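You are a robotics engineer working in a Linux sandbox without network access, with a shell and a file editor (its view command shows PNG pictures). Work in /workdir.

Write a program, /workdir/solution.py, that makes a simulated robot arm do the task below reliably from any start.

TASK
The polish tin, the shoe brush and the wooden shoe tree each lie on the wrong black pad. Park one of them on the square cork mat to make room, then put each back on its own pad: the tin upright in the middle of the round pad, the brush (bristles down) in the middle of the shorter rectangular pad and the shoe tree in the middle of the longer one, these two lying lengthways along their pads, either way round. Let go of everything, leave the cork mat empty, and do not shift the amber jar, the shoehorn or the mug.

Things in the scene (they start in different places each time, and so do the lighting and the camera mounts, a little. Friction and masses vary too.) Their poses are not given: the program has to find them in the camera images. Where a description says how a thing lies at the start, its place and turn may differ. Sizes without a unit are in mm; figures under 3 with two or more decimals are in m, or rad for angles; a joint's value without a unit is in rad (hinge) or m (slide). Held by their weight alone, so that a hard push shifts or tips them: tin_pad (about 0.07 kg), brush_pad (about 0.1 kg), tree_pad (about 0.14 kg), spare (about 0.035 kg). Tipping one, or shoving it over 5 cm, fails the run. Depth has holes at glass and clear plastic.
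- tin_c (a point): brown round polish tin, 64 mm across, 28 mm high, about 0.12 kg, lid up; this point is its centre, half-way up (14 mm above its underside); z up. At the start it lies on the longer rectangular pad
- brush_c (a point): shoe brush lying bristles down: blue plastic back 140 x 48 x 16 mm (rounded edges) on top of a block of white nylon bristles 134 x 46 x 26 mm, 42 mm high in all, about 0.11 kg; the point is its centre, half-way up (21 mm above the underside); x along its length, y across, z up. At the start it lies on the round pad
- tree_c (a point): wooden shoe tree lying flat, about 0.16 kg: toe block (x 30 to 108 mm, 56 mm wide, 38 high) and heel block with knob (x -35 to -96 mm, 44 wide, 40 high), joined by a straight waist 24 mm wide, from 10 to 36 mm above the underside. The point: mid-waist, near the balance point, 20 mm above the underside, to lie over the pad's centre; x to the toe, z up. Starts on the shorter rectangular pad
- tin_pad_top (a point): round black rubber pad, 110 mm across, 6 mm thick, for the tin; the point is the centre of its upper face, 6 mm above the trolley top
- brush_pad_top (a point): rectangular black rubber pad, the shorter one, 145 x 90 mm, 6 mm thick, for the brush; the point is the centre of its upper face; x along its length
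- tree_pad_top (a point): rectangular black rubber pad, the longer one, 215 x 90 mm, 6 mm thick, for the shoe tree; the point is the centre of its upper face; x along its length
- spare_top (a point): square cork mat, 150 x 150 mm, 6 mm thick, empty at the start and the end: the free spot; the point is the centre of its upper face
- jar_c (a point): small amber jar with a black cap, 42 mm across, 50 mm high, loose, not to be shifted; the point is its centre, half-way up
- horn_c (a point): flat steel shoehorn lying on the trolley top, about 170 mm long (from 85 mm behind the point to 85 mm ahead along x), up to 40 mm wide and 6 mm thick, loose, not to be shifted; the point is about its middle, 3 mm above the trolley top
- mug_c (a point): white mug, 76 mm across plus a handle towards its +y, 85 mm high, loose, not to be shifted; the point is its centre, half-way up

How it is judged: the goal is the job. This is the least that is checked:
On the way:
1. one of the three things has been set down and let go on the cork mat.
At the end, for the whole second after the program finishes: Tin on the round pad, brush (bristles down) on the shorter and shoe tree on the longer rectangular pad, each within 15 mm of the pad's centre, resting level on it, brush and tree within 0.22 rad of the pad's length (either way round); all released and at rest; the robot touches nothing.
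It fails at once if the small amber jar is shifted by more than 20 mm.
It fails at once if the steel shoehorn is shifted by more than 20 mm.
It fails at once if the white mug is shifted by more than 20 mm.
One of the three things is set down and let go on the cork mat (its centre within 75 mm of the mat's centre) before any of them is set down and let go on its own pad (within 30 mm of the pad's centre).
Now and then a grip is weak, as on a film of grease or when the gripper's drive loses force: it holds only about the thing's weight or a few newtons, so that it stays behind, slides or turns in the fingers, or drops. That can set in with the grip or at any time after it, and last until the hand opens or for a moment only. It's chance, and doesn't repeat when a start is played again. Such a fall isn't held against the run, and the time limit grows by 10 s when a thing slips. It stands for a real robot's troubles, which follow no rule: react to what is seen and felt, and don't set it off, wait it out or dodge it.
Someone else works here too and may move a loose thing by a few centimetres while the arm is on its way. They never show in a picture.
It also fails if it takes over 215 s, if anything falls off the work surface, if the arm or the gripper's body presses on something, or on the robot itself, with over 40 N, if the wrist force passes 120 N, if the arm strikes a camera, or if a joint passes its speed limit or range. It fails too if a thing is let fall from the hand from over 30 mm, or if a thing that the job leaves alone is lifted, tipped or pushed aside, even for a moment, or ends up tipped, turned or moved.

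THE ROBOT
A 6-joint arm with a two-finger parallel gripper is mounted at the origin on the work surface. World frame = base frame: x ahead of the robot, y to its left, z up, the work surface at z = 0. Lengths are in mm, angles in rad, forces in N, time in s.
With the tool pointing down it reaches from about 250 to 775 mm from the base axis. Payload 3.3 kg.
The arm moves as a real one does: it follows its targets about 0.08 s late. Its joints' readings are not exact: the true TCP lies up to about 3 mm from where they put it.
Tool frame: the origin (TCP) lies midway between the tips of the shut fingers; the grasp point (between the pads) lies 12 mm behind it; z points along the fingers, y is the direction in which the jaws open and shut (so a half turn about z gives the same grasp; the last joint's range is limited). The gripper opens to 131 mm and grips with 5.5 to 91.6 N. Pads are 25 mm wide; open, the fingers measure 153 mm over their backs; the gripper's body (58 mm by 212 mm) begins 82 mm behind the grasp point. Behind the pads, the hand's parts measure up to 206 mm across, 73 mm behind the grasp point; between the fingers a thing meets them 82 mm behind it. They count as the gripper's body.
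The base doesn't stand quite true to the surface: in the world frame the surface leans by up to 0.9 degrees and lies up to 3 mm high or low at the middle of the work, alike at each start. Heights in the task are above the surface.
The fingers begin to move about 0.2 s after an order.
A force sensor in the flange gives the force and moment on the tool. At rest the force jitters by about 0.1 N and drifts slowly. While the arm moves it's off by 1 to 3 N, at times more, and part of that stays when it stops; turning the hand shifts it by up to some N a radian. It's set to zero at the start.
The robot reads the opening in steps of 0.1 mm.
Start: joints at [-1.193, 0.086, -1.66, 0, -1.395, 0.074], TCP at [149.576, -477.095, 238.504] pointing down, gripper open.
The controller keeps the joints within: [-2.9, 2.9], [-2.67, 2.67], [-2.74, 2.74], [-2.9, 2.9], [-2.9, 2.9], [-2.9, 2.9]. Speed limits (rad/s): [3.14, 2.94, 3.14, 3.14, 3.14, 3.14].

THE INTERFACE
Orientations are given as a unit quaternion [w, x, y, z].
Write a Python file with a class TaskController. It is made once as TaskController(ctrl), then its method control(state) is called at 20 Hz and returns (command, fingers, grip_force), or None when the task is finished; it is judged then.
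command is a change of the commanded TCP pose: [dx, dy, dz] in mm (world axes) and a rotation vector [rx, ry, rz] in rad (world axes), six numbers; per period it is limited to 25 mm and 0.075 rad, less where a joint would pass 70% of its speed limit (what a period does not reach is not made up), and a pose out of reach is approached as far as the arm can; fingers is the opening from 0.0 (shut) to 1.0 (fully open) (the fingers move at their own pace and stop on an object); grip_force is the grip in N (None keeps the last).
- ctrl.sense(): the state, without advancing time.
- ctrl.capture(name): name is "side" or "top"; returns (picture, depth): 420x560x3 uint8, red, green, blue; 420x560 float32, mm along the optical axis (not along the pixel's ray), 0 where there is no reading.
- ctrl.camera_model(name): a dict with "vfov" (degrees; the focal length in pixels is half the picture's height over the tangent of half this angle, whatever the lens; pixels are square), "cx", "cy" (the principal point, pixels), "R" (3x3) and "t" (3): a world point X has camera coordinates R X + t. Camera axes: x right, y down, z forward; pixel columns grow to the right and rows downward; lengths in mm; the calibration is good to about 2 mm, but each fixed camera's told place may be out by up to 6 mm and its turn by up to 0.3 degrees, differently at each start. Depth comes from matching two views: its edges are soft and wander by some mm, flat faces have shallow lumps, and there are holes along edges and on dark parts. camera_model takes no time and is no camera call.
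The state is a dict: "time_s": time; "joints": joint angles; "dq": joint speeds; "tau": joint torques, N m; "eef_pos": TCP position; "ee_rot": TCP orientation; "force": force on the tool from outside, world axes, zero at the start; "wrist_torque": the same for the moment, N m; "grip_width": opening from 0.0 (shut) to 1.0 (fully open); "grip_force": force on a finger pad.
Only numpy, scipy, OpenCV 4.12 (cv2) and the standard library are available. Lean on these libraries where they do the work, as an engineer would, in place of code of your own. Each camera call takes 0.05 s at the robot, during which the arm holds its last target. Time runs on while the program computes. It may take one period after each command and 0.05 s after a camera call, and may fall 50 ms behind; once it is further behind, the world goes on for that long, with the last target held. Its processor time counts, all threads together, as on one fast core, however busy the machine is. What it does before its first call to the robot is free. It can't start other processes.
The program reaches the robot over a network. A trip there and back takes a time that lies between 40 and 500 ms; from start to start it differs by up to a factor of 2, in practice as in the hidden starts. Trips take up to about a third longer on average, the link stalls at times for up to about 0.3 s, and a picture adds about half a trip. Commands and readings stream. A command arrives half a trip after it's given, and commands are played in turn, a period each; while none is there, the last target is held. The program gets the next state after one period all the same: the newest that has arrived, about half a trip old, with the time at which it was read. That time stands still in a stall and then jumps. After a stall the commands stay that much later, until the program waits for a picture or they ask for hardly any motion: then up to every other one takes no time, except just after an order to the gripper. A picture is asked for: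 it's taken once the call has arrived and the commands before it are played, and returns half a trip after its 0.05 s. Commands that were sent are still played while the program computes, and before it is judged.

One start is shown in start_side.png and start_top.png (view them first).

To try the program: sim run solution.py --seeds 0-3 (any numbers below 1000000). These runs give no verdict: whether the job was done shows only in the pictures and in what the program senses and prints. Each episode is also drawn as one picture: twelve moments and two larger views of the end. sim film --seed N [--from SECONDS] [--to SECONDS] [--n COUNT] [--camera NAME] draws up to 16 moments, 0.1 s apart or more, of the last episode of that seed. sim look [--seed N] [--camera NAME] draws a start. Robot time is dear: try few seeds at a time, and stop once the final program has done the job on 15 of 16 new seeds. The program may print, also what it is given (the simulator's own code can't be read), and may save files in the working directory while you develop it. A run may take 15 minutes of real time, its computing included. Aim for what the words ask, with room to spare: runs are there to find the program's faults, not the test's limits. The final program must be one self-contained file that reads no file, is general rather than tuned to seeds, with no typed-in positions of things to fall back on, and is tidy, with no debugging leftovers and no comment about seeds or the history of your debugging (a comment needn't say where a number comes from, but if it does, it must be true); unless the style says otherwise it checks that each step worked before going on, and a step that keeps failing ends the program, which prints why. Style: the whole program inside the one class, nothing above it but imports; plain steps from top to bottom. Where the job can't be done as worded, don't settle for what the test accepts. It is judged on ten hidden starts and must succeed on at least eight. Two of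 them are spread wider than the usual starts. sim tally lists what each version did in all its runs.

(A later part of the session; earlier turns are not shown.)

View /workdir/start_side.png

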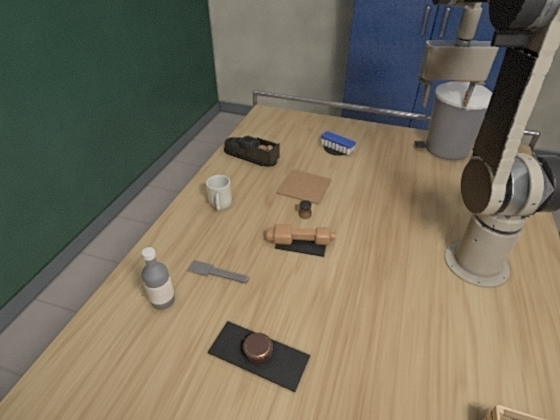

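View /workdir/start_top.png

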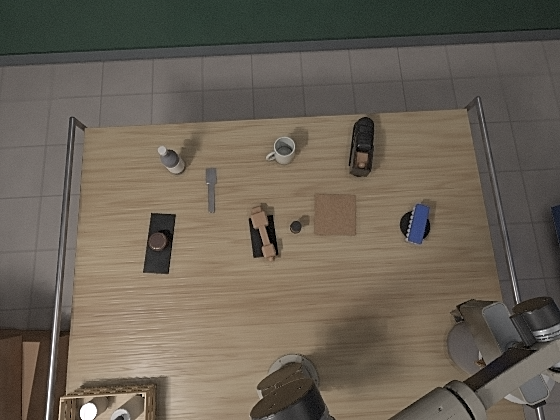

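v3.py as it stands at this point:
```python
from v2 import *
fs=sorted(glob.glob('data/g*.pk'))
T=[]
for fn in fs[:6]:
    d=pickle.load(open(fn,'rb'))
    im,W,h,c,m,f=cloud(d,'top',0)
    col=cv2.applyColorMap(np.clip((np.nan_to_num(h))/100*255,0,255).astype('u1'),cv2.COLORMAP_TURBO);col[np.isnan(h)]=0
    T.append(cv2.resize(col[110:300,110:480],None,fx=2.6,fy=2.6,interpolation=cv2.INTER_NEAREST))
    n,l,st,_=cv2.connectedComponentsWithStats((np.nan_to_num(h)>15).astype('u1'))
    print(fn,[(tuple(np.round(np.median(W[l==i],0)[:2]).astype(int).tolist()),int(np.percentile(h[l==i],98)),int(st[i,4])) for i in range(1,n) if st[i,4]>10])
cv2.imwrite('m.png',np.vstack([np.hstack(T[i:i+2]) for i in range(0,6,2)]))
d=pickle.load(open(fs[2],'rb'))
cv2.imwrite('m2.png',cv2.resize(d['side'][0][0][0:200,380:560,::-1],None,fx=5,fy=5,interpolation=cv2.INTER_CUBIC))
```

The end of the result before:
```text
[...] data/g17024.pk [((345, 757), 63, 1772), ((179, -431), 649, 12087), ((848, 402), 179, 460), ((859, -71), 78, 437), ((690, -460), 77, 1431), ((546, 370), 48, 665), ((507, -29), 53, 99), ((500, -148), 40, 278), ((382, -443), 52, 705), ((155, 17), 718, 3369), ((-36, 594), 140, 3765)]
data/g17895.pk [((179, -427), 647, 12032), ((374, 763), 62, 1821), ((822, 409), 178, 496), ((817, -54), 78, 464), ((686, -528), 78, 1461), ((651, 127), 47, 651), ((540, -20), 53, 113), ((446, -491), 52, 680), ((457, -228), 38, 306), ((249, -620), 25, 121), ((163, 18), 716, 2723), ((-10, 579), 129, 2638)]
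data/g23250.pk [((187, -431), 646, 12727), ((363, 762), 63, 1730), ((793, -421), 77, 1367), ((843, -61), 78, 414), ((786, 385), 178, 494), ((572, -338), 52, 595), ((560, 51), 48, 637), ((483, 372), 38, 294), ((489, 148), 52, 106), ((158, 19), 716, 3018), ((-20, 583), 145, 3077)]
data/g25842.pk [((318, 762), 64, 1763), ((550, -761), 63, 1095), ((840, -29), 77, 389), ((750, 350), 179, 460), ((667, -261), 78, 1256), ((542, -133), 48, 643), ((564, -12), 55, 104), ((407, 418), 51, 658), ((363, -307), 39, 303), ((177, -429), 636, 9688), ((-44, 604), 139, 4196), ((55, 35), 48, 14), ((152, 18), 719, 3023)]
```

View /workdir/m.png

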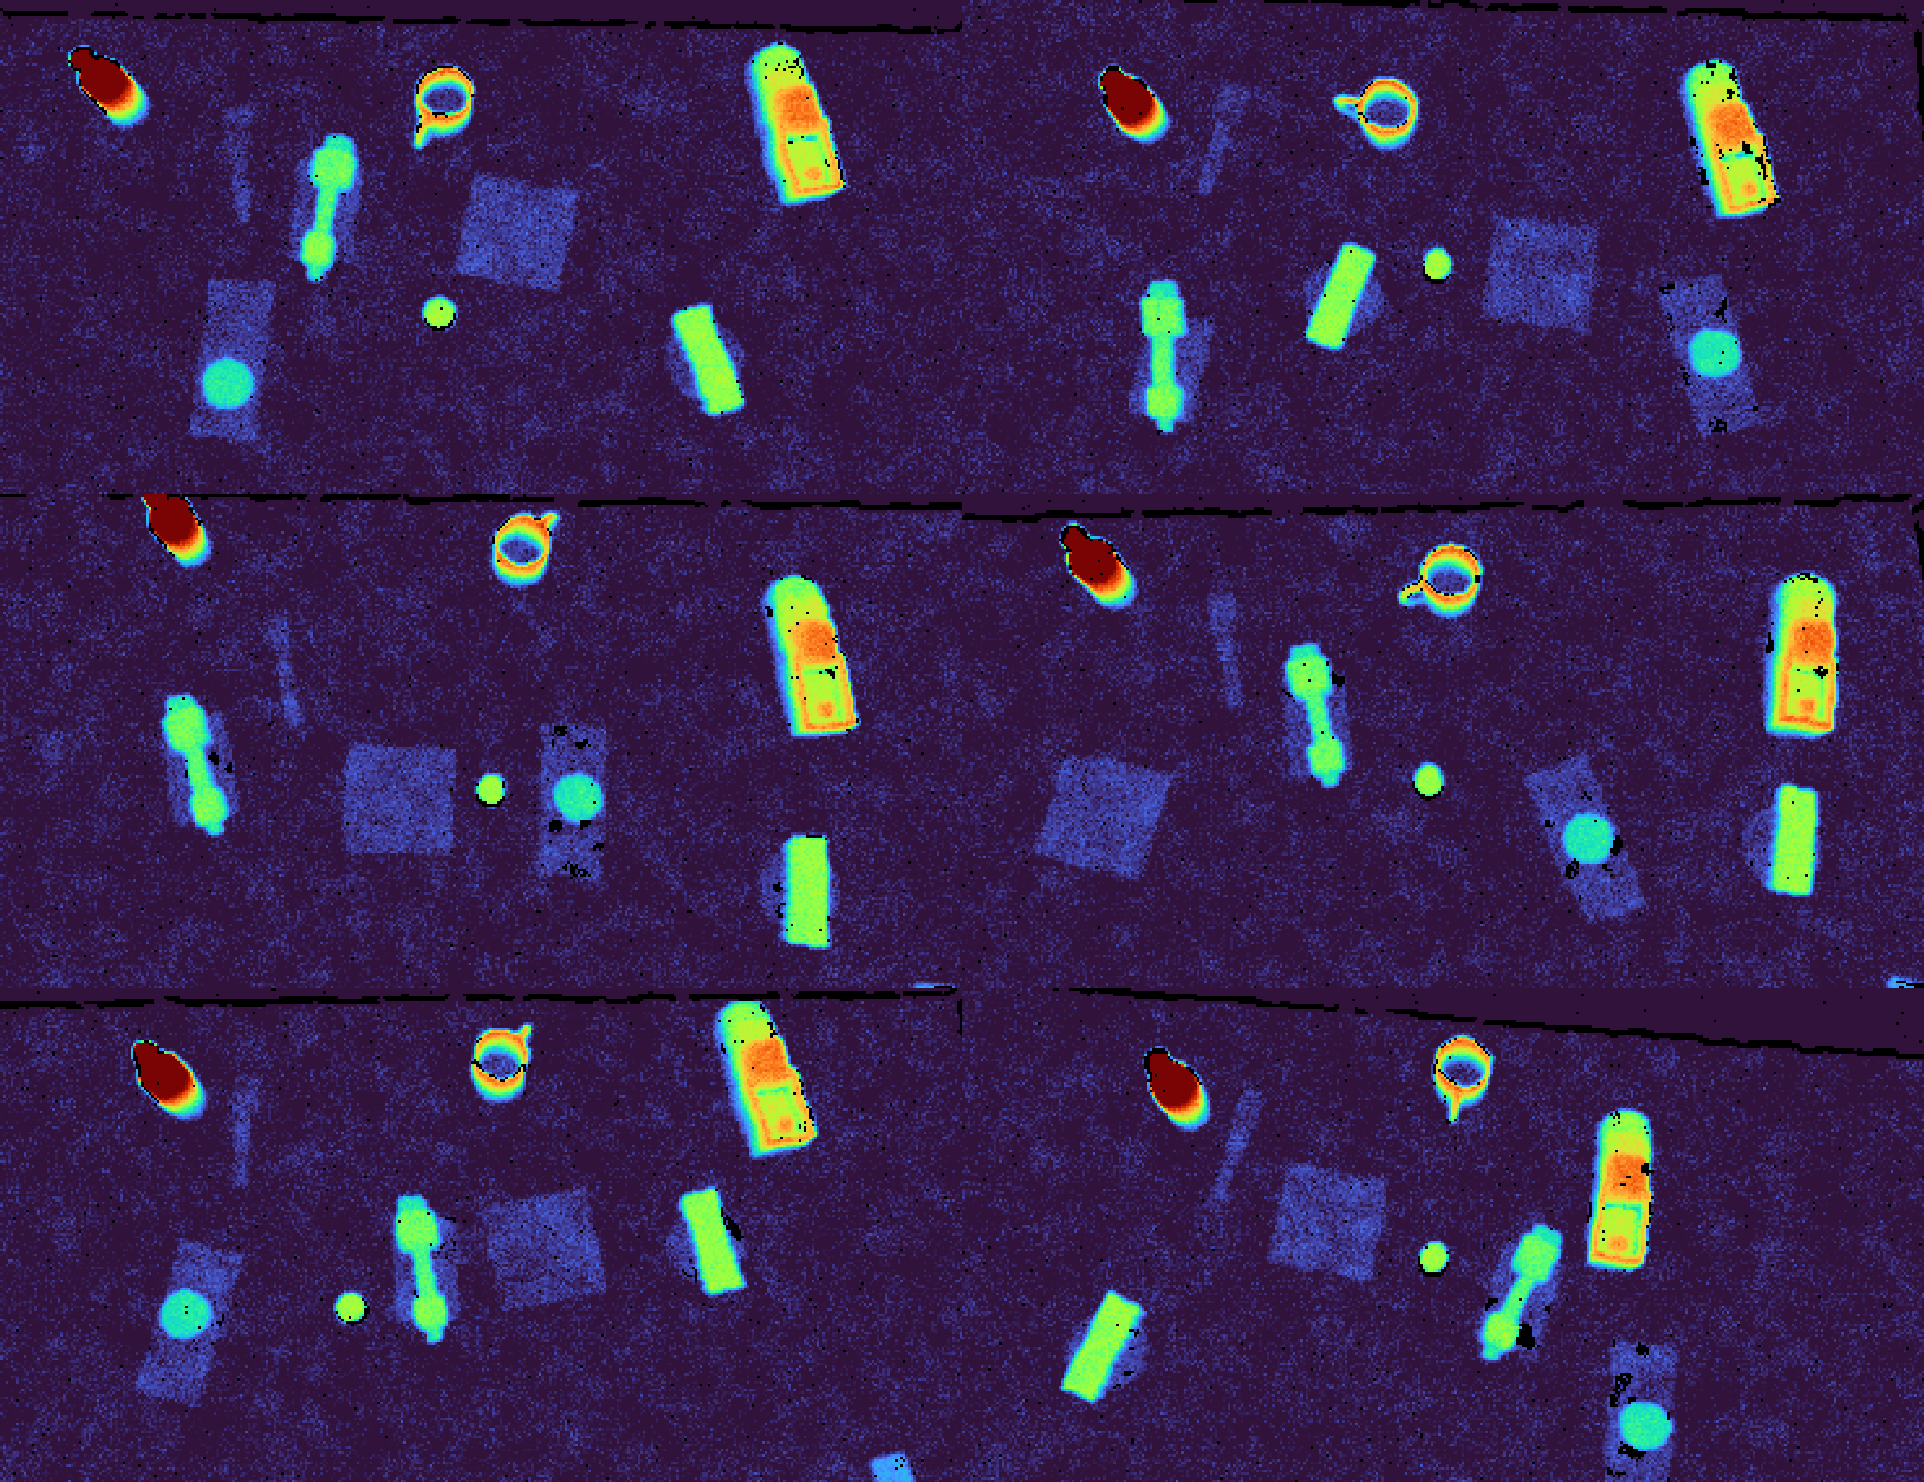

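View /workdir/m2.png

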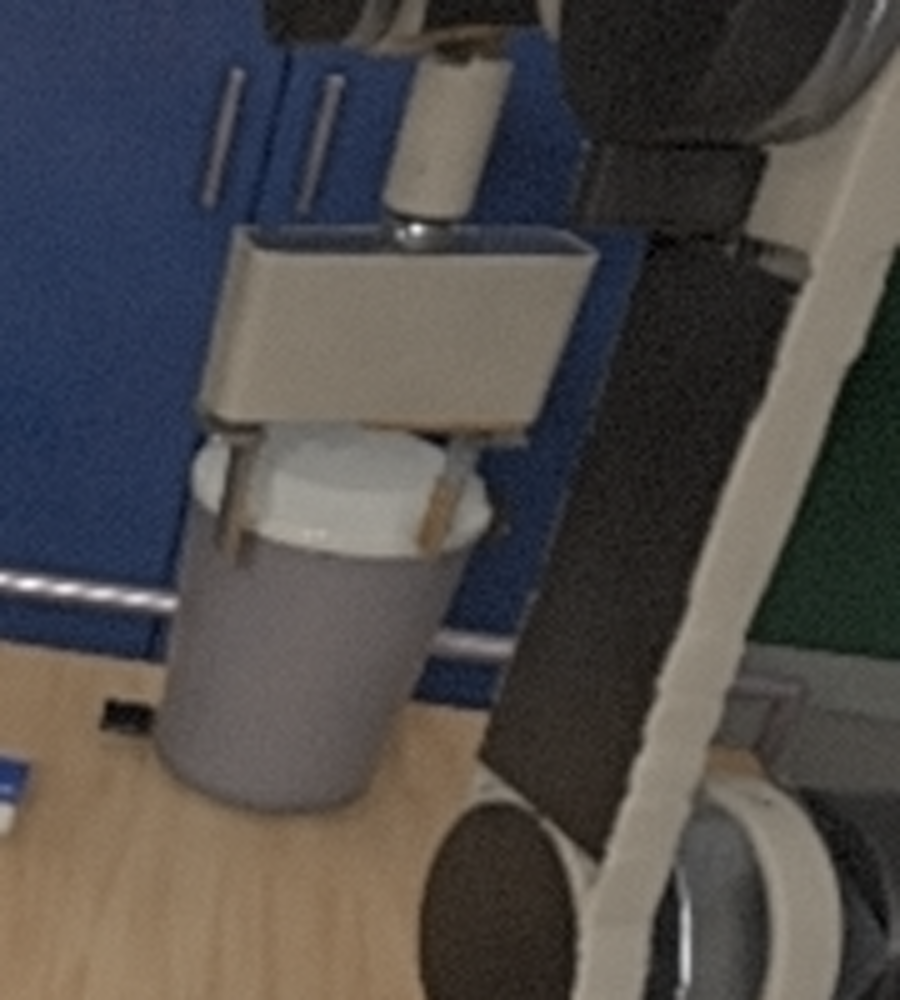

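```bash
cd /workdir; cat > solution.py <<'E'
import cv2
import numpy as np
from scipy import ndimage, optimize
from scipy.spatial.transform import Rotation


class TaskController:
    """Parks the tin on the cork mat, then puts shoe tree, brush and tin on their own pads.

    Every move is: look, grasp, carry, set down, look again, and repeat if it did not work.
    Places are (x, y, yaw) as the top camera sees them; hand poses are (x, y, z, yaw) in the
    robot's frame, with the jaws across the yaw. Lengths are in mm, heights above the trolley top.
    """

    MOVES = (("tin", "cork mat"), ("tree", "long pad"), ("brush", "short pad"), ("tin", "round pad"))

    # Outlines from above, as rounded boxes: (x from, x to, width, corner radius).
    OUTLINE = {
        "tin": [(-32, 32, 64, 32)],
        "brush": [(-70, 70, 48, 4)],
        "tree": [(30, 88, 56, 5), (80, 108, 38, 6), (-40, 35, 24, 0), (-79, -35, 44, 5), (-96, -70, 22, 8)],
        "round pad": [(-55, 55, 110, 55)],
        "short pad": [(-72.5, 72.5, 90, 0)],
        "long pad": [(-107.5, 107.5, 90, 0)],
        "cork mat": [(-75, 75, 150, 0)],
    }
    ROUND = ("tin", "round pad")
    HEIGHT = {"tin": 28, "brush": 42, "tree": 38}
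    HALF_SIZE = {"tin": (32, 32), "brush": (70, 24), "tree": (108, 28)}
    GRIP_WIDTH = {"tin": 64, "brush": 48, "tree": 24}
    TIP_HEIGHT = {"tin": 8, "brush": 19, "tree": 11}  # fingertips above the thing's underside
    PAD_HEIGHT = 6

    FULL_OPENING = 131
    GRIP_FORCE = 25
    TOUCH_FORCE = 6
    PERIOD = 0.05
    TIME_LIMIT = 215
    MOVE_TIME = 30  # allowed for one move with its check
    TRIES = 6
    CELL = 2.5  # of the maps on which outlines are fitted

    def __init__(self, ctrl):
        self.ctrl = ctrl
        self.cameras = {name: ctrl.camera_model(name) for name in ("top", "side")}
        self.grid = np.dstack(np.meshgrid(np.arange(120, 880, self.CELL),
                                          np.arange(-700, 700, self.CELL), indexing="ij"))
        self.planes = {}  # the trolley top as each camera sees it
        self.views = {}  # the last pictures taken with the arm out of the way
        self.places = {}
        self.undersides = {}
        self.obstacles = None
        self.bias = np.zeros(2)  # top camera's x, y minus the robot's
        self.state = None
        self.hand = None  # commanded pose
        self.opening = self.FULL_OPENING
        self.steps = self.do_job()

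    def control(self, state):
        self.state = state
        try:
            return next(self.steps, None)
        except RuntimeError as reason:
            self.say(f"giving up: {reason}")
            return None

    def say(self, text):
        print(f"[{self.state['time_s']:5.1f} s] {text}")

    # ------------------------------------------------------------------ the job

    def do_job(self):
        self.hand = self.measured_hand()
        yield from self.step_aside_and_look()
        self.average_cameras()
        for thing, place in self.MOVES:
            yield from self.bring(thing, place)
        for _ in range(self.TRIES):
            astray = [move for move in self.MOVES[1:] if not self.lies_well(*move, slack=1.5)]
            if not astray:
                self.say("done: " + "; ".join(self.describe(*move) for move in self.MOVES[1:]))
                return
            yield from self.bring(*astray[0])
        raise RuntimeError("the things do not stay on their pads")

    def bring(self, thing, place):
        """Move a thing until the camera confirms that it lies in its place."""
        for attempt in range(self.TRIES):
            if self.state["time_s"] > self.TIME_LIMIT - self.MOVE_TIME / 2:
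                raise RuntimeError(f"no time left to bring the {thing} to the {place}")
            grasp, release, opening = self.plan_grasp(thing, place)
            let_go = False
            if (yield from self.pick_up(thing, grasp, opening)):
                if (yield from self.carry(thing, grasp, release)):
                    let_go = yield from self.set_down(thing, release)
            yield from self.open_and_rise(thing)
            yield from self.step_aside_and_look()
            self.say(self.describe(thing, place))
            if let_go:
                self.learn_bias(thing, release)
            pressed = attempt >= 2 or self.state["time_s"] > self.TIME_LIMIT - 2 * self.MOVE_TIME
            must_redo = place == "cork mat" and not let_go
            if not must_redo and self.lies_well(thing, place, slack=1.5 if pressed else 1.0):
                return
        raise RuntimeError(f"could not bring the {thing} to the {place} in {self.TRIES} tries")

    def pick_up(self, thing, grasp, opening):
        self.opening = opening
        yield from self.swing_to(self.at_height(grasp, 140))
        yield from self.move_to(self.at_height(grasp, self.HEIGHT[thing] + 25), 150)
        if self.something_moved(grasp[:2]):
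            self.say(f"something has moved at the {thing}")
            return False
        yield from self.hold(0.2)
        if (yield from self.move_to(grasp, 25, self.touch_watch())):
            self.say(f"the fingers met something on the way down to the {thing}")
            yield from self.move_to(self.at_height(grasp, 80), 100)
            return False
        yield from self.set_fingers(0)
        if not self.holds(thing):
            self.say(f"bad grasp of the {thing}: {self.width():.0f} mm between the fingers")
            return False
        return True

    def carry(self, thing, grasp, release):
        def lost():
            return not self.holds(thing)

        route = self.plan_route(thing, grasp, release)
        dropped = (yield from self.move_to(route[0], 80, lost)) or (yield from self.follow(route, 170, lost))
        if dropped:
            self.say(f"the {thing} has slipped out of the fingers")
        return not dropped

    def set_down(self, thing, release):
        """Lower the thing until it is felt to stand; tell whether it is still in the hand then."""
        yield from self.move_to(release + [0, 0, 30, 0], 60)
        yield from self.hold(0.2)
        touching = self.touch_watch()
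        if not (yield from self.move_to(release + [0, 0, 8, 0], 20, touching)):
            yield from self.move_to(release - [0, 0, 7, 0], 8, touching)
        return self.holds(thing)

    def open_and_rise(self, thing):
        if self.opening == 0:
            yield from self.set_fingers(max(self.width(), self.GRIP_WIDTH[thing]) + 26)
        yield from self.move_to(self.at_height(self.hand, 140), 180, settle=False)

    def step_aside_and_look(self):
        """Go to a pose beside the base that hides nothing from the cameras, and survey."""
        heading = np.copysign(1.2, self.hand[1])
        yield from self.swing_to([310 * np.cos(heading), 310 * np.sin(heading), 260, heading / 2])
        for _ in range(3):
            missing = self.survey()
            yield from self.hold(self.PERIOD)
            if not missing:
                return
        raise RuntimeError(f"cannot find the {missing} lying the right way up")

    def misplacement(self, thing, place):
        offset = self.places[thing] - self.places[place]
        turn = 0.0 if thing in self.ROUND else abs(self.nearest_turn(offset[2], 0))
        return np.hypot(*offset[:2]), turn

    def lies_well(self, thing, place, slack):
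        distance, turn = self.misplacement(thing, place)
        return distance < slack * (30 if place == "cork mat" else 7) and turn < slack * 0.1

    def describe(self, thing, place):
        distance, turn = self.misplacement(thing, place)
        return f"{thing} {distance:.1f} mm, {turn:.2f} rad off the {place}"

    def learn_bias(self, thing, release):
        """The jaws centre a thing, so its offset across them is the camera's error."""
        across = np.array([-np.sin(release[3]), np.cos(release[3])])
        error = self.places[thing][:2] - self.bias - release[:2]
        if abs(error @ across) < 14:
            self.bias += 0.7 * (error @ across) * across

    # ------------------------------------------------------------------ planning

    def plan_grasp(self, thing, place):
        """Choose the grasp pose, release pose and opening that keep best clear of the neighbours."""
        others = self.obstacles_besides(thing)
        width = self.GRIP_WIDTH[thing]

        def options(name, underside, along):
            x, y, yaw = self.places[name] - [*self.bias, 0]
            yaws = np.arange(12) * np.pi / 12 if thing in self.ROUND else np.array([yaw])
            yaws = self.nearest_turn(yaws, np.arctan2(y, x) / 2)
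            z = self.surface(x, y) + underside + self.TIP_HEIGHT[thing]
            return np.column_stack([x + along * np.cos(yaws), y + along * np.sin(yaws), np.full(len(yaws), z), yaws])

        def best(poses, opening):
            room = self.clearance(others, poses, self.hand_boxes(opening))
            merit = np.minimum(room, 20) - 3 * abs(poses[:, 3])
            index = np.argmax(merit)
            return merit[index], room[index], poses[index]

        plans = []
        for along in (0, -20, 20, -40, 40) if thing == "brush" else (0,):
            _, release_room, release = best(options(place, self.PAD_HEIGHT, along), width + 26)
            for gap in (30, 24, 18, 13, 9):
                merit, room, grasp = best(options(thing, self.undersides[thing], along), width + 2 * gap)
                if min(room, release_room) > 2:
                    merit += min(gap, room) + 0.3 * gap + min(release_room, 15) - 0.3 * abs(along)
                    plans.append((merit, grasp, release, width + 2 * gap))
        if not plans:
            raise RuntimeError(f"no room for the fingers at the {thing} or at the {place}")
        return max(plans, key=lambda plan: plan[0])[1:]

    def plan_route(self, thing, grasp, release):
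        """A curve that goes round the other things, as low as they allow, so that a fall is harmless."""
        others = self.obstacles_besides(thing)
        tip = self.TIP_HEIGHT[thing]
        half_length, half_width = self.HALF_SIZE[thing]
        half_length += np.hypot(*(self.places[thing][:2] - self.bias - grasp[:2]))
        boxes = self.hand_boxes(self.GRIP_WIDTH[thing]) + [(half_length, half_width, -tip)]

        s = np.linspace(0, 1, 33)[:, None]
        pulls = [(0, 0)] + [(r * np.cos(a), r * np.sin(a)) for r in (170, 380) for a in np.radians([90, 140, 180, 220, 270])]
        straight = grasp + (release - grasp) * s * s * (3 - 2 * s)
        routes = np.array([straight + 3 * s * (1 - s) * ((1 - s) * [*first, 0, 0] + s * [*second, 0, 0])
                           for first in pulls for second in pulls])
        radius = np.linalg.norm(routes[..., :2], axis=2)
        routes = routes[(radius.min(1) >= min(300, radius[0, [0, -1]].min()) - 1)
                        & (radius.max(1) <= max(700, radius[0, [0, -1]].max()) + 1)]
        if not len(routes):
            raise RuntimeError(f"no route within reach for the {thing}")
        on_surface = self.at_height(routes[:, 1:].reshape(-1, 4), tip)
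        room = self.clearance(others, on_surface, boxes).reshape(len(routes), -1)
        steps = np.linalg.norm(np.diff(routes[..., :2], axis=1), axis=2)
        route = routes[np.argmin((steps * (1 + 25 * np.clip(1 - room / 70, 0, 1) ** 2)).sum(1))]

        for underside in (40, 75, 110, 220):
            route = self.at_height(route, underside + tip)
            if self.clearance(others, route, boxes).min() > 18:
                break
        return route

    def obstacles_besides(self, thing):
        """Obstacle points in the robot's frame, without those of the thing itself."""
        points = self.obstacles[self.outline_distance(thing, self.obstacles[:, :2], self.places[thing]) > 11]
        xy = points[:, :2] - self.bias
        return np.column_stack([xy, points[:, 2] + self.surface(*xy.T)])

    @staticmethod
    def hand_boxes(opening):
        """Fingers and body: (half length, half width, underside above the fingertips)."""
        return [(13, opening / 2 + 11, 0), (29, 106, 85)]

    @staticmethod
    def clearance(points, poses, boxes):
        """For each pose, the level distance from the boxes to the nearest point high enough to matter."""
        points, poses = points.astype(np.float32), poses.astype(np.float32)
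        dx, dy, dz = (points[:, i] - poses[:, i, None] for i in range(3))
        cos, sin = np.cos(poses[:, 3:]), np.sin(poses[:, 3:])
        along, across = abs(dx * cos + dy * sin), abs(dy * cos - dx * sin)
        room = np.full(len(poses), np.inf)
        for half_length, half_width, underside in boxes:
            squared = np.maximum(along - float(half_length), 0) ** 2 + np.maximum(across - float(half_width), 0) ** 2
            room = np.minimum(room, np.sqrt(squared.min(1, where=dz > underside - 10, initial=np.inf)))
        return room

    @staticmethod
    def nearest_turn(yaw, near):
        return (yaw - near + np.pi / 2) % np.pi - np.pi / 2 + near

    def surface(self, x, y):
        if not self.planes:
            return 0.0
        slope_x, slope_y, level = np.mean(list(self.planes.values()), axis=0)
        return slope_x * x + slope_y * y + level

    def at_height(self, pose, height):
        pose = np.array(pose, float)
        pose[..., 2] = self.surface(pose[..., 0], pose[..., 1]) + height
        return pose

    # ------------------------------------------------------------------ seeing

    def survey(self):
        """Locate pads, mat, things and obstacles. Returns the name of anything not found."""
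        self.views = {camera: self.take_view(camera) for camera in ("side", "top")}
        picture, points = self.views["top"]
        height = points[..., 2]

        taken = np.zeros(self.grid.shape[:2], bool)
        for thing in ("brush", "tree", "tin"):
            top = self.HEIGHT[thing]
            solid = np.clip((height - 0.55 * top - 3) / 5, -1, 1) * (height < top + 18)
            evidence = self.to_map("top", solid, 0.8 * top + 4)
            place, score = self.fit_outline(thing, np.where(taken, 0, evidence))
            distance = self.outline_distance(thing, self.grid, place)
            if score < 0.6:
                return thing
            if thing == "brush":
                red, _, blue = self.to_map("top", picture, top + 4)[distance < -5].T
                if np.mean(blue > 1.3 * red) < 0.7:
                    return thing
            seen_top = np.median(self.to_map("top", height, top + 4)[distance < -7])
            self.undersides[thing] = np.clip(seen_top - top, 0, 12)
            self.places[thing] = place
            taken |= distance < 6

        black = self.black_map("top")
        flat = np.zeros_like(taken)
        for pad in ("long pad", "short pad", "round pad"):
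            first_load = {"long pad": "tin", "short pad": "tree", "round pad": "brush"}[pad]
            place, score = self.fit_outline(pad, black, self.places.get(pad, self.places[first_load]))
            if score < 0.4:
                return pad
            self.places[pad] = place
            flat |= self.outline_distance(pad, self.grid, place) < 20

        raised = self.to_map("top", np.clip((height - 3) / 3, -1.5, 1.5) * (height < 14), self.PAD_HEIGHT)
        place, score = self.fit_outline("cork mat", np.where(flat, -0.5, raised), self.places.get("cork mat"))
        if score < 0.3:
            return "cork mat"
        self.places["cork mat"] = place

        # Obstacles: whatever stands up, and flat grey things such as the shoehorn.
        standing = ndimage.binary_opening((height > 15) & (height < 225), np.ones((2, 2)))
        red, _, blue = np.moveaxis(self.to_map("top", picture, 3), 2, 0)
        grey = (blue > 0.88 * red) & (red > 0) & ~flat & (abs(self.to_map("top", height, 3) - 4) < 8)
        grey = self.grid[ndimage.binary_opening(grey, np.ones((4, 4)))]
        found = np.vstack([points[standing], np.column_stack([grey, np.full(len(grey), 6)])])
        found = found[(found[:, 0] > 120) & (abs(found[:, 1]) < 720) & (np.hypot(*found[:, :2].T) > 190)]
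        found = found[np.argsort(-found[:, 2])]
        self.obstacles = found[np.unique(np.round(found[:, :2] / 7), axis=0, return_index=True)[1]]
        return None

    def average_cameras(self):
        """First guess of the bias: the truth lies about midway between the two cameras."""
        black = self.black_map("side")
        offsets = []
        for pad in ("long pad", "short pad", "round pad"):
            place, score = self.fit_outline(pad, black, self.places[pad])
            if score > 0.4:
                offsets.append((self.places[pad] - place)[:2])
        if offsets:
            self.bias = np.clip(np.median(offsets, axis=0) / 2, -8, 8)

    def something_moved(self, xy):
        """Has anything near xy left the spot it had in the survey? (The arm can only hide spots.)"""
        for camera, (_, before) in self.views.items():
            now = self.take_view(camera)[1][..., 2]
            was = ndimage.minimum_filter(np.nan_to_num(before[..., 2], nan=-1e3), 3)
            now = ndimage.maximum_filter(np.nan_to_num(now, nan=1e3), 3)
            near = np.linalg.norm(before[..., :2] - xy, axis=2) < 170
            if np.count_nonzero(near & (was > 22) & (was < 100) & (now < 13)) > 6:
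                return True
        return False

    def take_view(self, camera):
        """The picture, and for each pixel x, y and the height above the trolley top (NaN in holes)."""
        picture, depth = self.ctrl.capture(camera)
        model = self.cameras[camera]
        rows, columns = np.indices(depth.shape)
        focal = self.focal_length(model)
        rays = np.dstack([(columns - model["cx"]) / focal, (rows - model["cy"]) / focal, np.ones(depth.shape)])
        points = (rays * np.where(depth > 0, depth, np.nan)[..., None] - model["t"]) @ model["R"]
        if camera not in self.planes:
            x, y, z = points[::2, ::2].reshape(-1, 3).T
            usable = (x > 200) & (x < 800) & (abs(y) < 550)
            terms, z = np.column_stack([x, y, np.ones(len(x))])[usable], z[usable]
            plane = np.zeros(3)
            for band in (25, 10, 5, 4, 4):
                inliers = abs(terms @ plane - z) < band
                plane = np.linalg.lstsq(terms[inliers], z[inliers], rcond=None)[0]
            self.planes[camera] = plane
        points[..., 2] -= points[..., :2] @ self.planes[camera][:2] + self.planes[camera][2]
        return picture, points

    @staticmethod
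    def focal_length(model):
        return 210 / np.tan(np.radians(model["vfov"]) / 2)

    def to_map(self, camera, image, height):
        """Resample an image onto the grid, lying at the given height."""
        model, plane = self.cameras[camera], self.planes[camera]
        seen = np.dstack([self.grid, self.grid @ plane[:2] + plane[2] + height]) @ model["R"].T + model["t"]
        pixels = seen[..., :2] / seen[..., 2:] * self.focal_length(model) + [model["cx"], model["cy"]]
        return cv2.remap(np.nan_to_num(image).astype(np.float32), pixels.astype(np.float32), None, cv2.INTER_LINEAR)

    def black_map(self, camera):
        """Evidence of rubber pads: 1 where black, -1 where not, 0 where something stands in front."""
        picture, points = self.views[camera]
        red = np.ascontiguousarray(picture[..., 0])
        shade = red / np.maximum(cv2.medianBlur(red, 101), 1)
        hidden = ndimage.binary_dilation(points[..., 2] > 16)
        return self.to_map(camera, np.clip((0.55 - shade) / 0.15, -1, 1) * ~hidden, self.PAD_HEIGHT - 1)

    def outline_distance(self, name, xy, place):
        """Signed distance from points to an outline lying at a place; negative inside."""
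        cos, sin = np.cos(place[2]), np.sin(place[2])
        dx, dy = xy[..., 0] - place[0], xy[..., 1] - place[1]
        along, across = dx * cos + dy * sin, abs(dy * cos - dx * sin)
        distance = np.inf
        for start, end, width, radius in self.OUTLINE[name]:
            u = abs(along - (start + end) / 2) - (end - start) / 2 + radius
            v = across - width / 2 + radius
            box = np.hypot(np.maximum(u, 0), np.maximum(v, 0)) + np.minimum(np.maximum(u, v), 0) - radius
            distance = np.minimum(distance, box)
        return distance

    def fit_outline(self, name, evidence, near=None):
        """The place where an outline best fits a map of evidence (1 inside, -1 outside), and a score up to 1."""
        grid = self.grid[::2, ::2]
        coarse = cv2.GaussianBlur(evidence.astype(np.float32), (3, 3), 0)[::2, ::2]
        allowed = True if near is None else np.linalg.norm(grid - near[:2], axis=2) < 100
        patch = (np.moveaxis(np.indices((53, 53)), 0, 2) - 26) * 2 * self.CELL
        yaws = [0.0] if name in self.ROUND else np.radians(np.arange(0, 360 if name == "tree" else 180, 7.5))
        best = -np.inf
        for yaw in yaws:
            distance = self.outline_distance(name, patch, (0, 0, yaw))
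            inside, rim = distance < 0, (distance > 0) & (distance < 15)
            match = np.where(allowed, cv2.filter2D(coarse, -1, inside / inside.sum() - rim / rim.sum()), -np.inf)
            if match.max() > best:
                best, start = match.max(), np.array([*grid.reshape(-1, 2)[match.argmax()], yaw])

        window = self.outline_distance(name, self.grid, start) < 25
        xy, values = self.grid[window], evidence[window]
        place = optimize.minimize(lambda pose: values @ np.tanh(self.outline_distance(name, xy, pose) / 3), start,
                                  method="Nelder-Mead",
                                  options={"initial_simplex": start + np.eye(4, 3) * [3, 3, 0.05],
                                           "xatol": 0.02, "fatol": 0.05}).x
        distance = self.outline_distance(name, xy, place)
        inside, rim = values[distance < -2], values[(distance > 4) & (distance < 15)]
        return place, min(inside.sum() / (abs(inside).sum() + 0.1 * inside.size),
                          -rim.sum() / (abs(rim).sum() + 0.1 * rim.size))

    # ------------------------------------------------------------------ moving and feeling

    def measured_hand(self):
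        tool_x = Rotation.from_quat(self.state["ee_rot"], scalar_first=True).apply([1, 0, 0])
        return np.array([*self.state["eef_pos"], np.arctan2(tool_x[1], tool_x[0])])

    def width(self):
        return self.state["grip_width"] * self.FULL_OPENING

    def holds(self, thing):
        return abs(self.width() - self.GRIP_WIDTH[thing]) < 6

    def touch_watch(self):
        """A test for the hand being pushed up harder than it is now."""
        rest = self.state["force"][2]
        return lambda: self.state["force"][2] - rest > self.TOUCH_FORCE

    def command(self, pose):
        step = pose - self.hand
        self.hand = np.array(pose)
        return [*step[:3], 0.0, 0.0, step[3]], self.opening / self.FULL_OPENING, self.GRIP_FORCE

    def hold(self, seconds):
        for _ in range(round(seconds / self.PERIOD)):
            yield self.command(self.hand)

    def set_fingers(self, opening):
        """Order an opening and wait until the fingers have got there or have stopped on something."""
        self.opening = min(opening, self.FULL_OPENING)
        first = last = self.width()
        since = self.state["time_s"]
        for _ in range(round(4 / self.PERIOD)):
            yield self.command(self.hand)
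            if abs(self.width() - last) > 0.3:
                last, since = self.width(), self.state["time_s"]
            if abs(last - self.opening) < 1.5 or (abs(last - first) > 2 and self.state["time_s"] - since > 0.3):
                return
        raise RuntimeError("the fingers do not move")

    def move_to(self, pose, speed, watch=None, settle=True):
        return (yield from self.follow([pose], speed, watch, settle))

    def swing_to(self, pose):
        """Move round the base rather than straight past it."""
        ends = np.array([self.hand, pose])
        radius = np.linspace(*np.hypot(ends[:, 0], ends[:, 1]), 30)
        heading = np.linspace(*np.arctan2(ends[:, 1], ends[:, 0]), 30)
        path = np.linspace(*ends, 30)
        path[:, 0], path[:, 1] = radius * np.cos(heading), radius * np.sin(heading)
        yield from self.follow(path, 360)

    def follow(self, path, speed, watch=None, settle=True):
        """Follow poses with soft starts and stops. If the watch fires, stop there and return True."""
        path = np.vstack([self.hand, path])
        length = np.r_[0, np.cumsum(np.linalg.norm(np.diff(path, axis=0) * [1, 1, 1, 300], axis=1))]
        ramp = np.hanning(3 + round(speed / 35))
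        pace = np.convolve(np.ones(1 + int(length[-1] / (speed * self.PERIOD))), ramp)[1:-1]
        poses = np.column_stack([np.interp(np.cumsum(pace) / pace.sum() * length[-1], length, axis) for axis in path.T])
        for pose in poses:
            yield self.command(pose)
            if watch and watch():
                yield from self.stop(speed)
                return True
        if not settle:
            return False
        for _ in range(round(3 / self.PERIOD)):
            if np.linalg.norm((self.measured_hand() - self.hand) * [1, 1, 1, 100]) < 1.5:
                return False
            yield self.command(self.hand)
            if watch and watch():
                yield from self.stop(speed)
                return True
        raise RuntimeError(f"the hand does not reach {self.hand[:3].round()}")

    def stop(self, speed):
        """Commands run ahead of the readings: after a slow move, take back what was sent too much."""
        if speed < 30:
            yield self.command(np.array([*self.hand[:2], self.state["eef_pos"][2] + 0.5, self.hand[3]]))
        yield from self.hold(0.4)
E
cat > off.py <<'E'
import pickle,glob,time,cv2,numpy as np,sys
from solution import TaskController as T
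class C:
    def __init__(s,d): s.d=d; s.k=0
    def camera_model(s,n): return s.d[n+'_m']
    def capture(s,n): return s.d[n][s.k]
np.set_printoptions(precision=2,suppress=True,linewidth=200)
ims=[];acc=[];accc=[]
for fn in sorted(glob.glob('data/g*.pk')):
    c=C(pickle.load(open(fn,'rb'))); t=T(c); t.state={'time_s':0}
    sc=[]; fo=t.fit_outline
    def f(n,e,near=None):
        p,s=fo(n,e,near); sc.append(s); return p,s
    t.fit_outline=f
    t0=time.process_time(); r=t.survey(); t1=time.process_time(); t.average_cameras()
    print(fn,r,round(t1-t0,2),np.array(sc),t.bias,np.array(list(t.undersides.values())),len(t.obstacles))
    im=t.to_map('top',t.views['top'][0],6)[...,::-1].astype('u1').copy()
    px=lambda p:(int(round((p[1]+700)/2.5)),int(round((p[0]-120)/2.5)))
    for n,p in t.places.items(): im[abs(t.outline_distance(n,t.grid,p))<1.2]=(0,255,0) if ' ' in n else (0,255,255)
    for p in t.obstacles: cv2.circle(im,px(p),0,(0,0,255))
    P=dict(t.places)
    c.k=1; mv=[t.something_moved(P[n][:2]) for n in ('tin','tree','brush')]; t.survey(); print('   rep',mv,np.array([np.hypot(*(P[n]-t.places[n])[:2]) for n in P]))
    p=t.places['tree']; u,v=np.meshgrid(np.arange(-130,130,.25),np.arange(-50,50,.25))
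    X=p[0]+u*np.cos(p[2])-v*np.sin(p[2]);Y=p[1]+u*np.sin(p[2])+v*np.cos(p[2])
    mp=lambda M:cv2.remap(M,((Y+700)/2.5).astype('f4'),((X-120)/2.5).astype('f4'),1)
    acc.append(mp(t.to_map('top',t.views['top'][1][...,2],36)));accc.append(mp(t.to_map('top',t.views['top'][0],38)))
    for (th,pl),col in zip(T.MOVES[:3],[(255,255,255),(255,0,255),(255,255,0)]):
        g,rl,o=t.plan_grasp(th,pl); t0=time.process_time()
        ob=t.obstacles
        rt=t.plan_route(th,g,rl); print('   ',th,g,rl,o,'z',round(rt[0,2]),round(time.process_time()-t0,2))
        cv2.polylines(im,[np.array([px(q) for q in rt])],False,col)
        t.obstacles=ob[t.outline_distance(th,ob[:,:2],t.places[th])>11]
    ims.append(im[::-1,::-1])
ims.append(ims[0]*0)
cv2.imwrite('m.png',np.vstack([np.hstack(ims[i:i+3]) for i in range(0,15,3)]))
A=cv2.applyColorMap(np.clip(np.mean(acc,0)*5,0,255).astype('u1'),cv2.COLORMAP_TURBO);B=np.mean(accc,0)[...,::-1].astype('u1')
e=abs(t.outline_distance('tree',np.dstack([u,v]),(0,0,0)))<.2;A[e]=255;B[e]=255
cv2.imwrite('m2.png',np.vstack([A,B]))
E
OMP_NUM_THREADS=1 python3 off.py
```

View /workdir/m.png

View /workdir/m2.png

```text
data/g12477.pk None 2.01 [0.91 0.9  0.91 0.88 0.8  0.73 0.85 0.89 0.81 0.32] [-1.33 -4.62] [5.79 5.06 7.37] 1706
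   rep [False, False, False] [0.4  0.34 0.68 0.04 0.13 0.24 1.  ]
    tin [408.38 293.48  17.36   0.  ] [629.94 -87.55  17.39   0.  ] 124 z 50 0.59
    tree [646.95 175.7   16.53  -0.13] [445.78 294.3   19.1   -0.05] 84 z 53 0.17
    brush [ 455.87 -340.89   31.08    0.33] [654.64 178.8   26.51  -0.07] 108 z 65 0.15
data/g13864.pk None 1.29 [0.91 0.89 0.9  0.88 0.81 0.76 0.78 0.87 0.71  nan] [ 0.63 -5.16] [5.39 5.68 6.63] 1160
   rep [False, False, False] [0.63 0.91 1.02 0.02 0.12 0.09 1.88]
    tin [ 437.63 -412.1    13.66   -0.  ] [ 544.61 -180.04   12.37    0.  ] 124 z 48 0.41
    tree [409.28 331.28  15.78   0.1 ] [ 437.57 -413.2    16.73    0.24] 84 z 51 0.1
    brush [501.62  97.11  23.33  -0.33] [405.63 326.21  24.57  -0.13] 108 z 58 0.12
data/g17024.pk None 1.75 [0.9  0.9  0.9  0.88 0.77 0.7  0.83 0.88 0.8  0.23] [ 0.76 -4.62] [5.72 5.39 7.72] 1272
   rep [False, False, False] [0.77 0.39 0.5  0.06 0.05 0.03 0.91]
    tin [ 500.3  -143.74   21.64   -0.  ] [496.78 100.35  18.33  -0.  ] 124 z 54 0.48
    tree [527.87 374.37  17.74   0.35] [ 500.6  -140.21   23.26   -0.02] 84 z 53 0.14
    brush [ 362.18 -441.62   34.59   -0.05] [513.87 374.59  26.73   0.25] 108 z 69 0.11
data/g17895.pk None 1.76 [0.91 0.89 0.89 0.88 0.81 0.71 0.83 0.88 0.79 0.28] [ 3.51 -1.75] [6.14 5.36 6.27] 1262
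   rep [False, False, False] [0.78 0.31 1.14 0.03 0.05 0.18 0.84]
    tin [ 455.55 -227.37   14.67    0.  ] [506.41 422.08  12.15   0.  ] 124 z 48 0.28
    tree [625.58 128.45  14.04   0.2 ] [ 457.34 -228.19   16.74    0.35] 84 z 48 0.12
    brush [ 465.61 -499.86   25.24   -0.2 ] [645.55 133.88  22.14   0.08] 108 z 59 0.11
data/g23250.pk None 1.33 [0.9  0.89 0.91 0.88 0.81 0.74 0.7  0.88 0.46 0.35] [8.   0.38] [5.55 5.91 5.71] 1312
   rep [False, False, False] [1.08 0.39 0.84 0.03 0.17 0.33 0.35]
    tin [475.5  372.83  17.91   0.  ] [ 565.44 -117.57   17.95    0.  ] 124 z 51 0.39
    tree [529.58  50.09  20.09   0.16] [468.53 372.83  20.16  -0.26] 84 z 55 0.13
    brush [ 568.7  -341.66   29.56    0.21] [537.23  46.59  28.64   0.03] 108 z 64 0.1
/workdir/solution.py:430: RuntimeWarning: invalid value encountered in scalar divide
  return place, min(inside.sum() / (abs(inside).sum() + 0.1 * inside.size),
/workdir/solution.py:431: RuntimeWarning: invalid value encountered in scalar divide
  -rim.sum() / (abs(rim).sum() + 0.1 * rim.size))
Traceback (most recent call last):
  File "/workdir/off.py", line 15, in <module>
    t0=time.process_time(); r=t.survey(); t1=time.process_time(); t.average_cameras()
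                                                                  ~~~~~~~~~~~~~~~~~^^
  File "/workdir/solution.py", line 338, in average_cameras
    place, score = self.fit_outline(pad, black, self.places[pad])
                                                ~~~~~~~~~~~^^^^^
KeyError: 'round pad'
```

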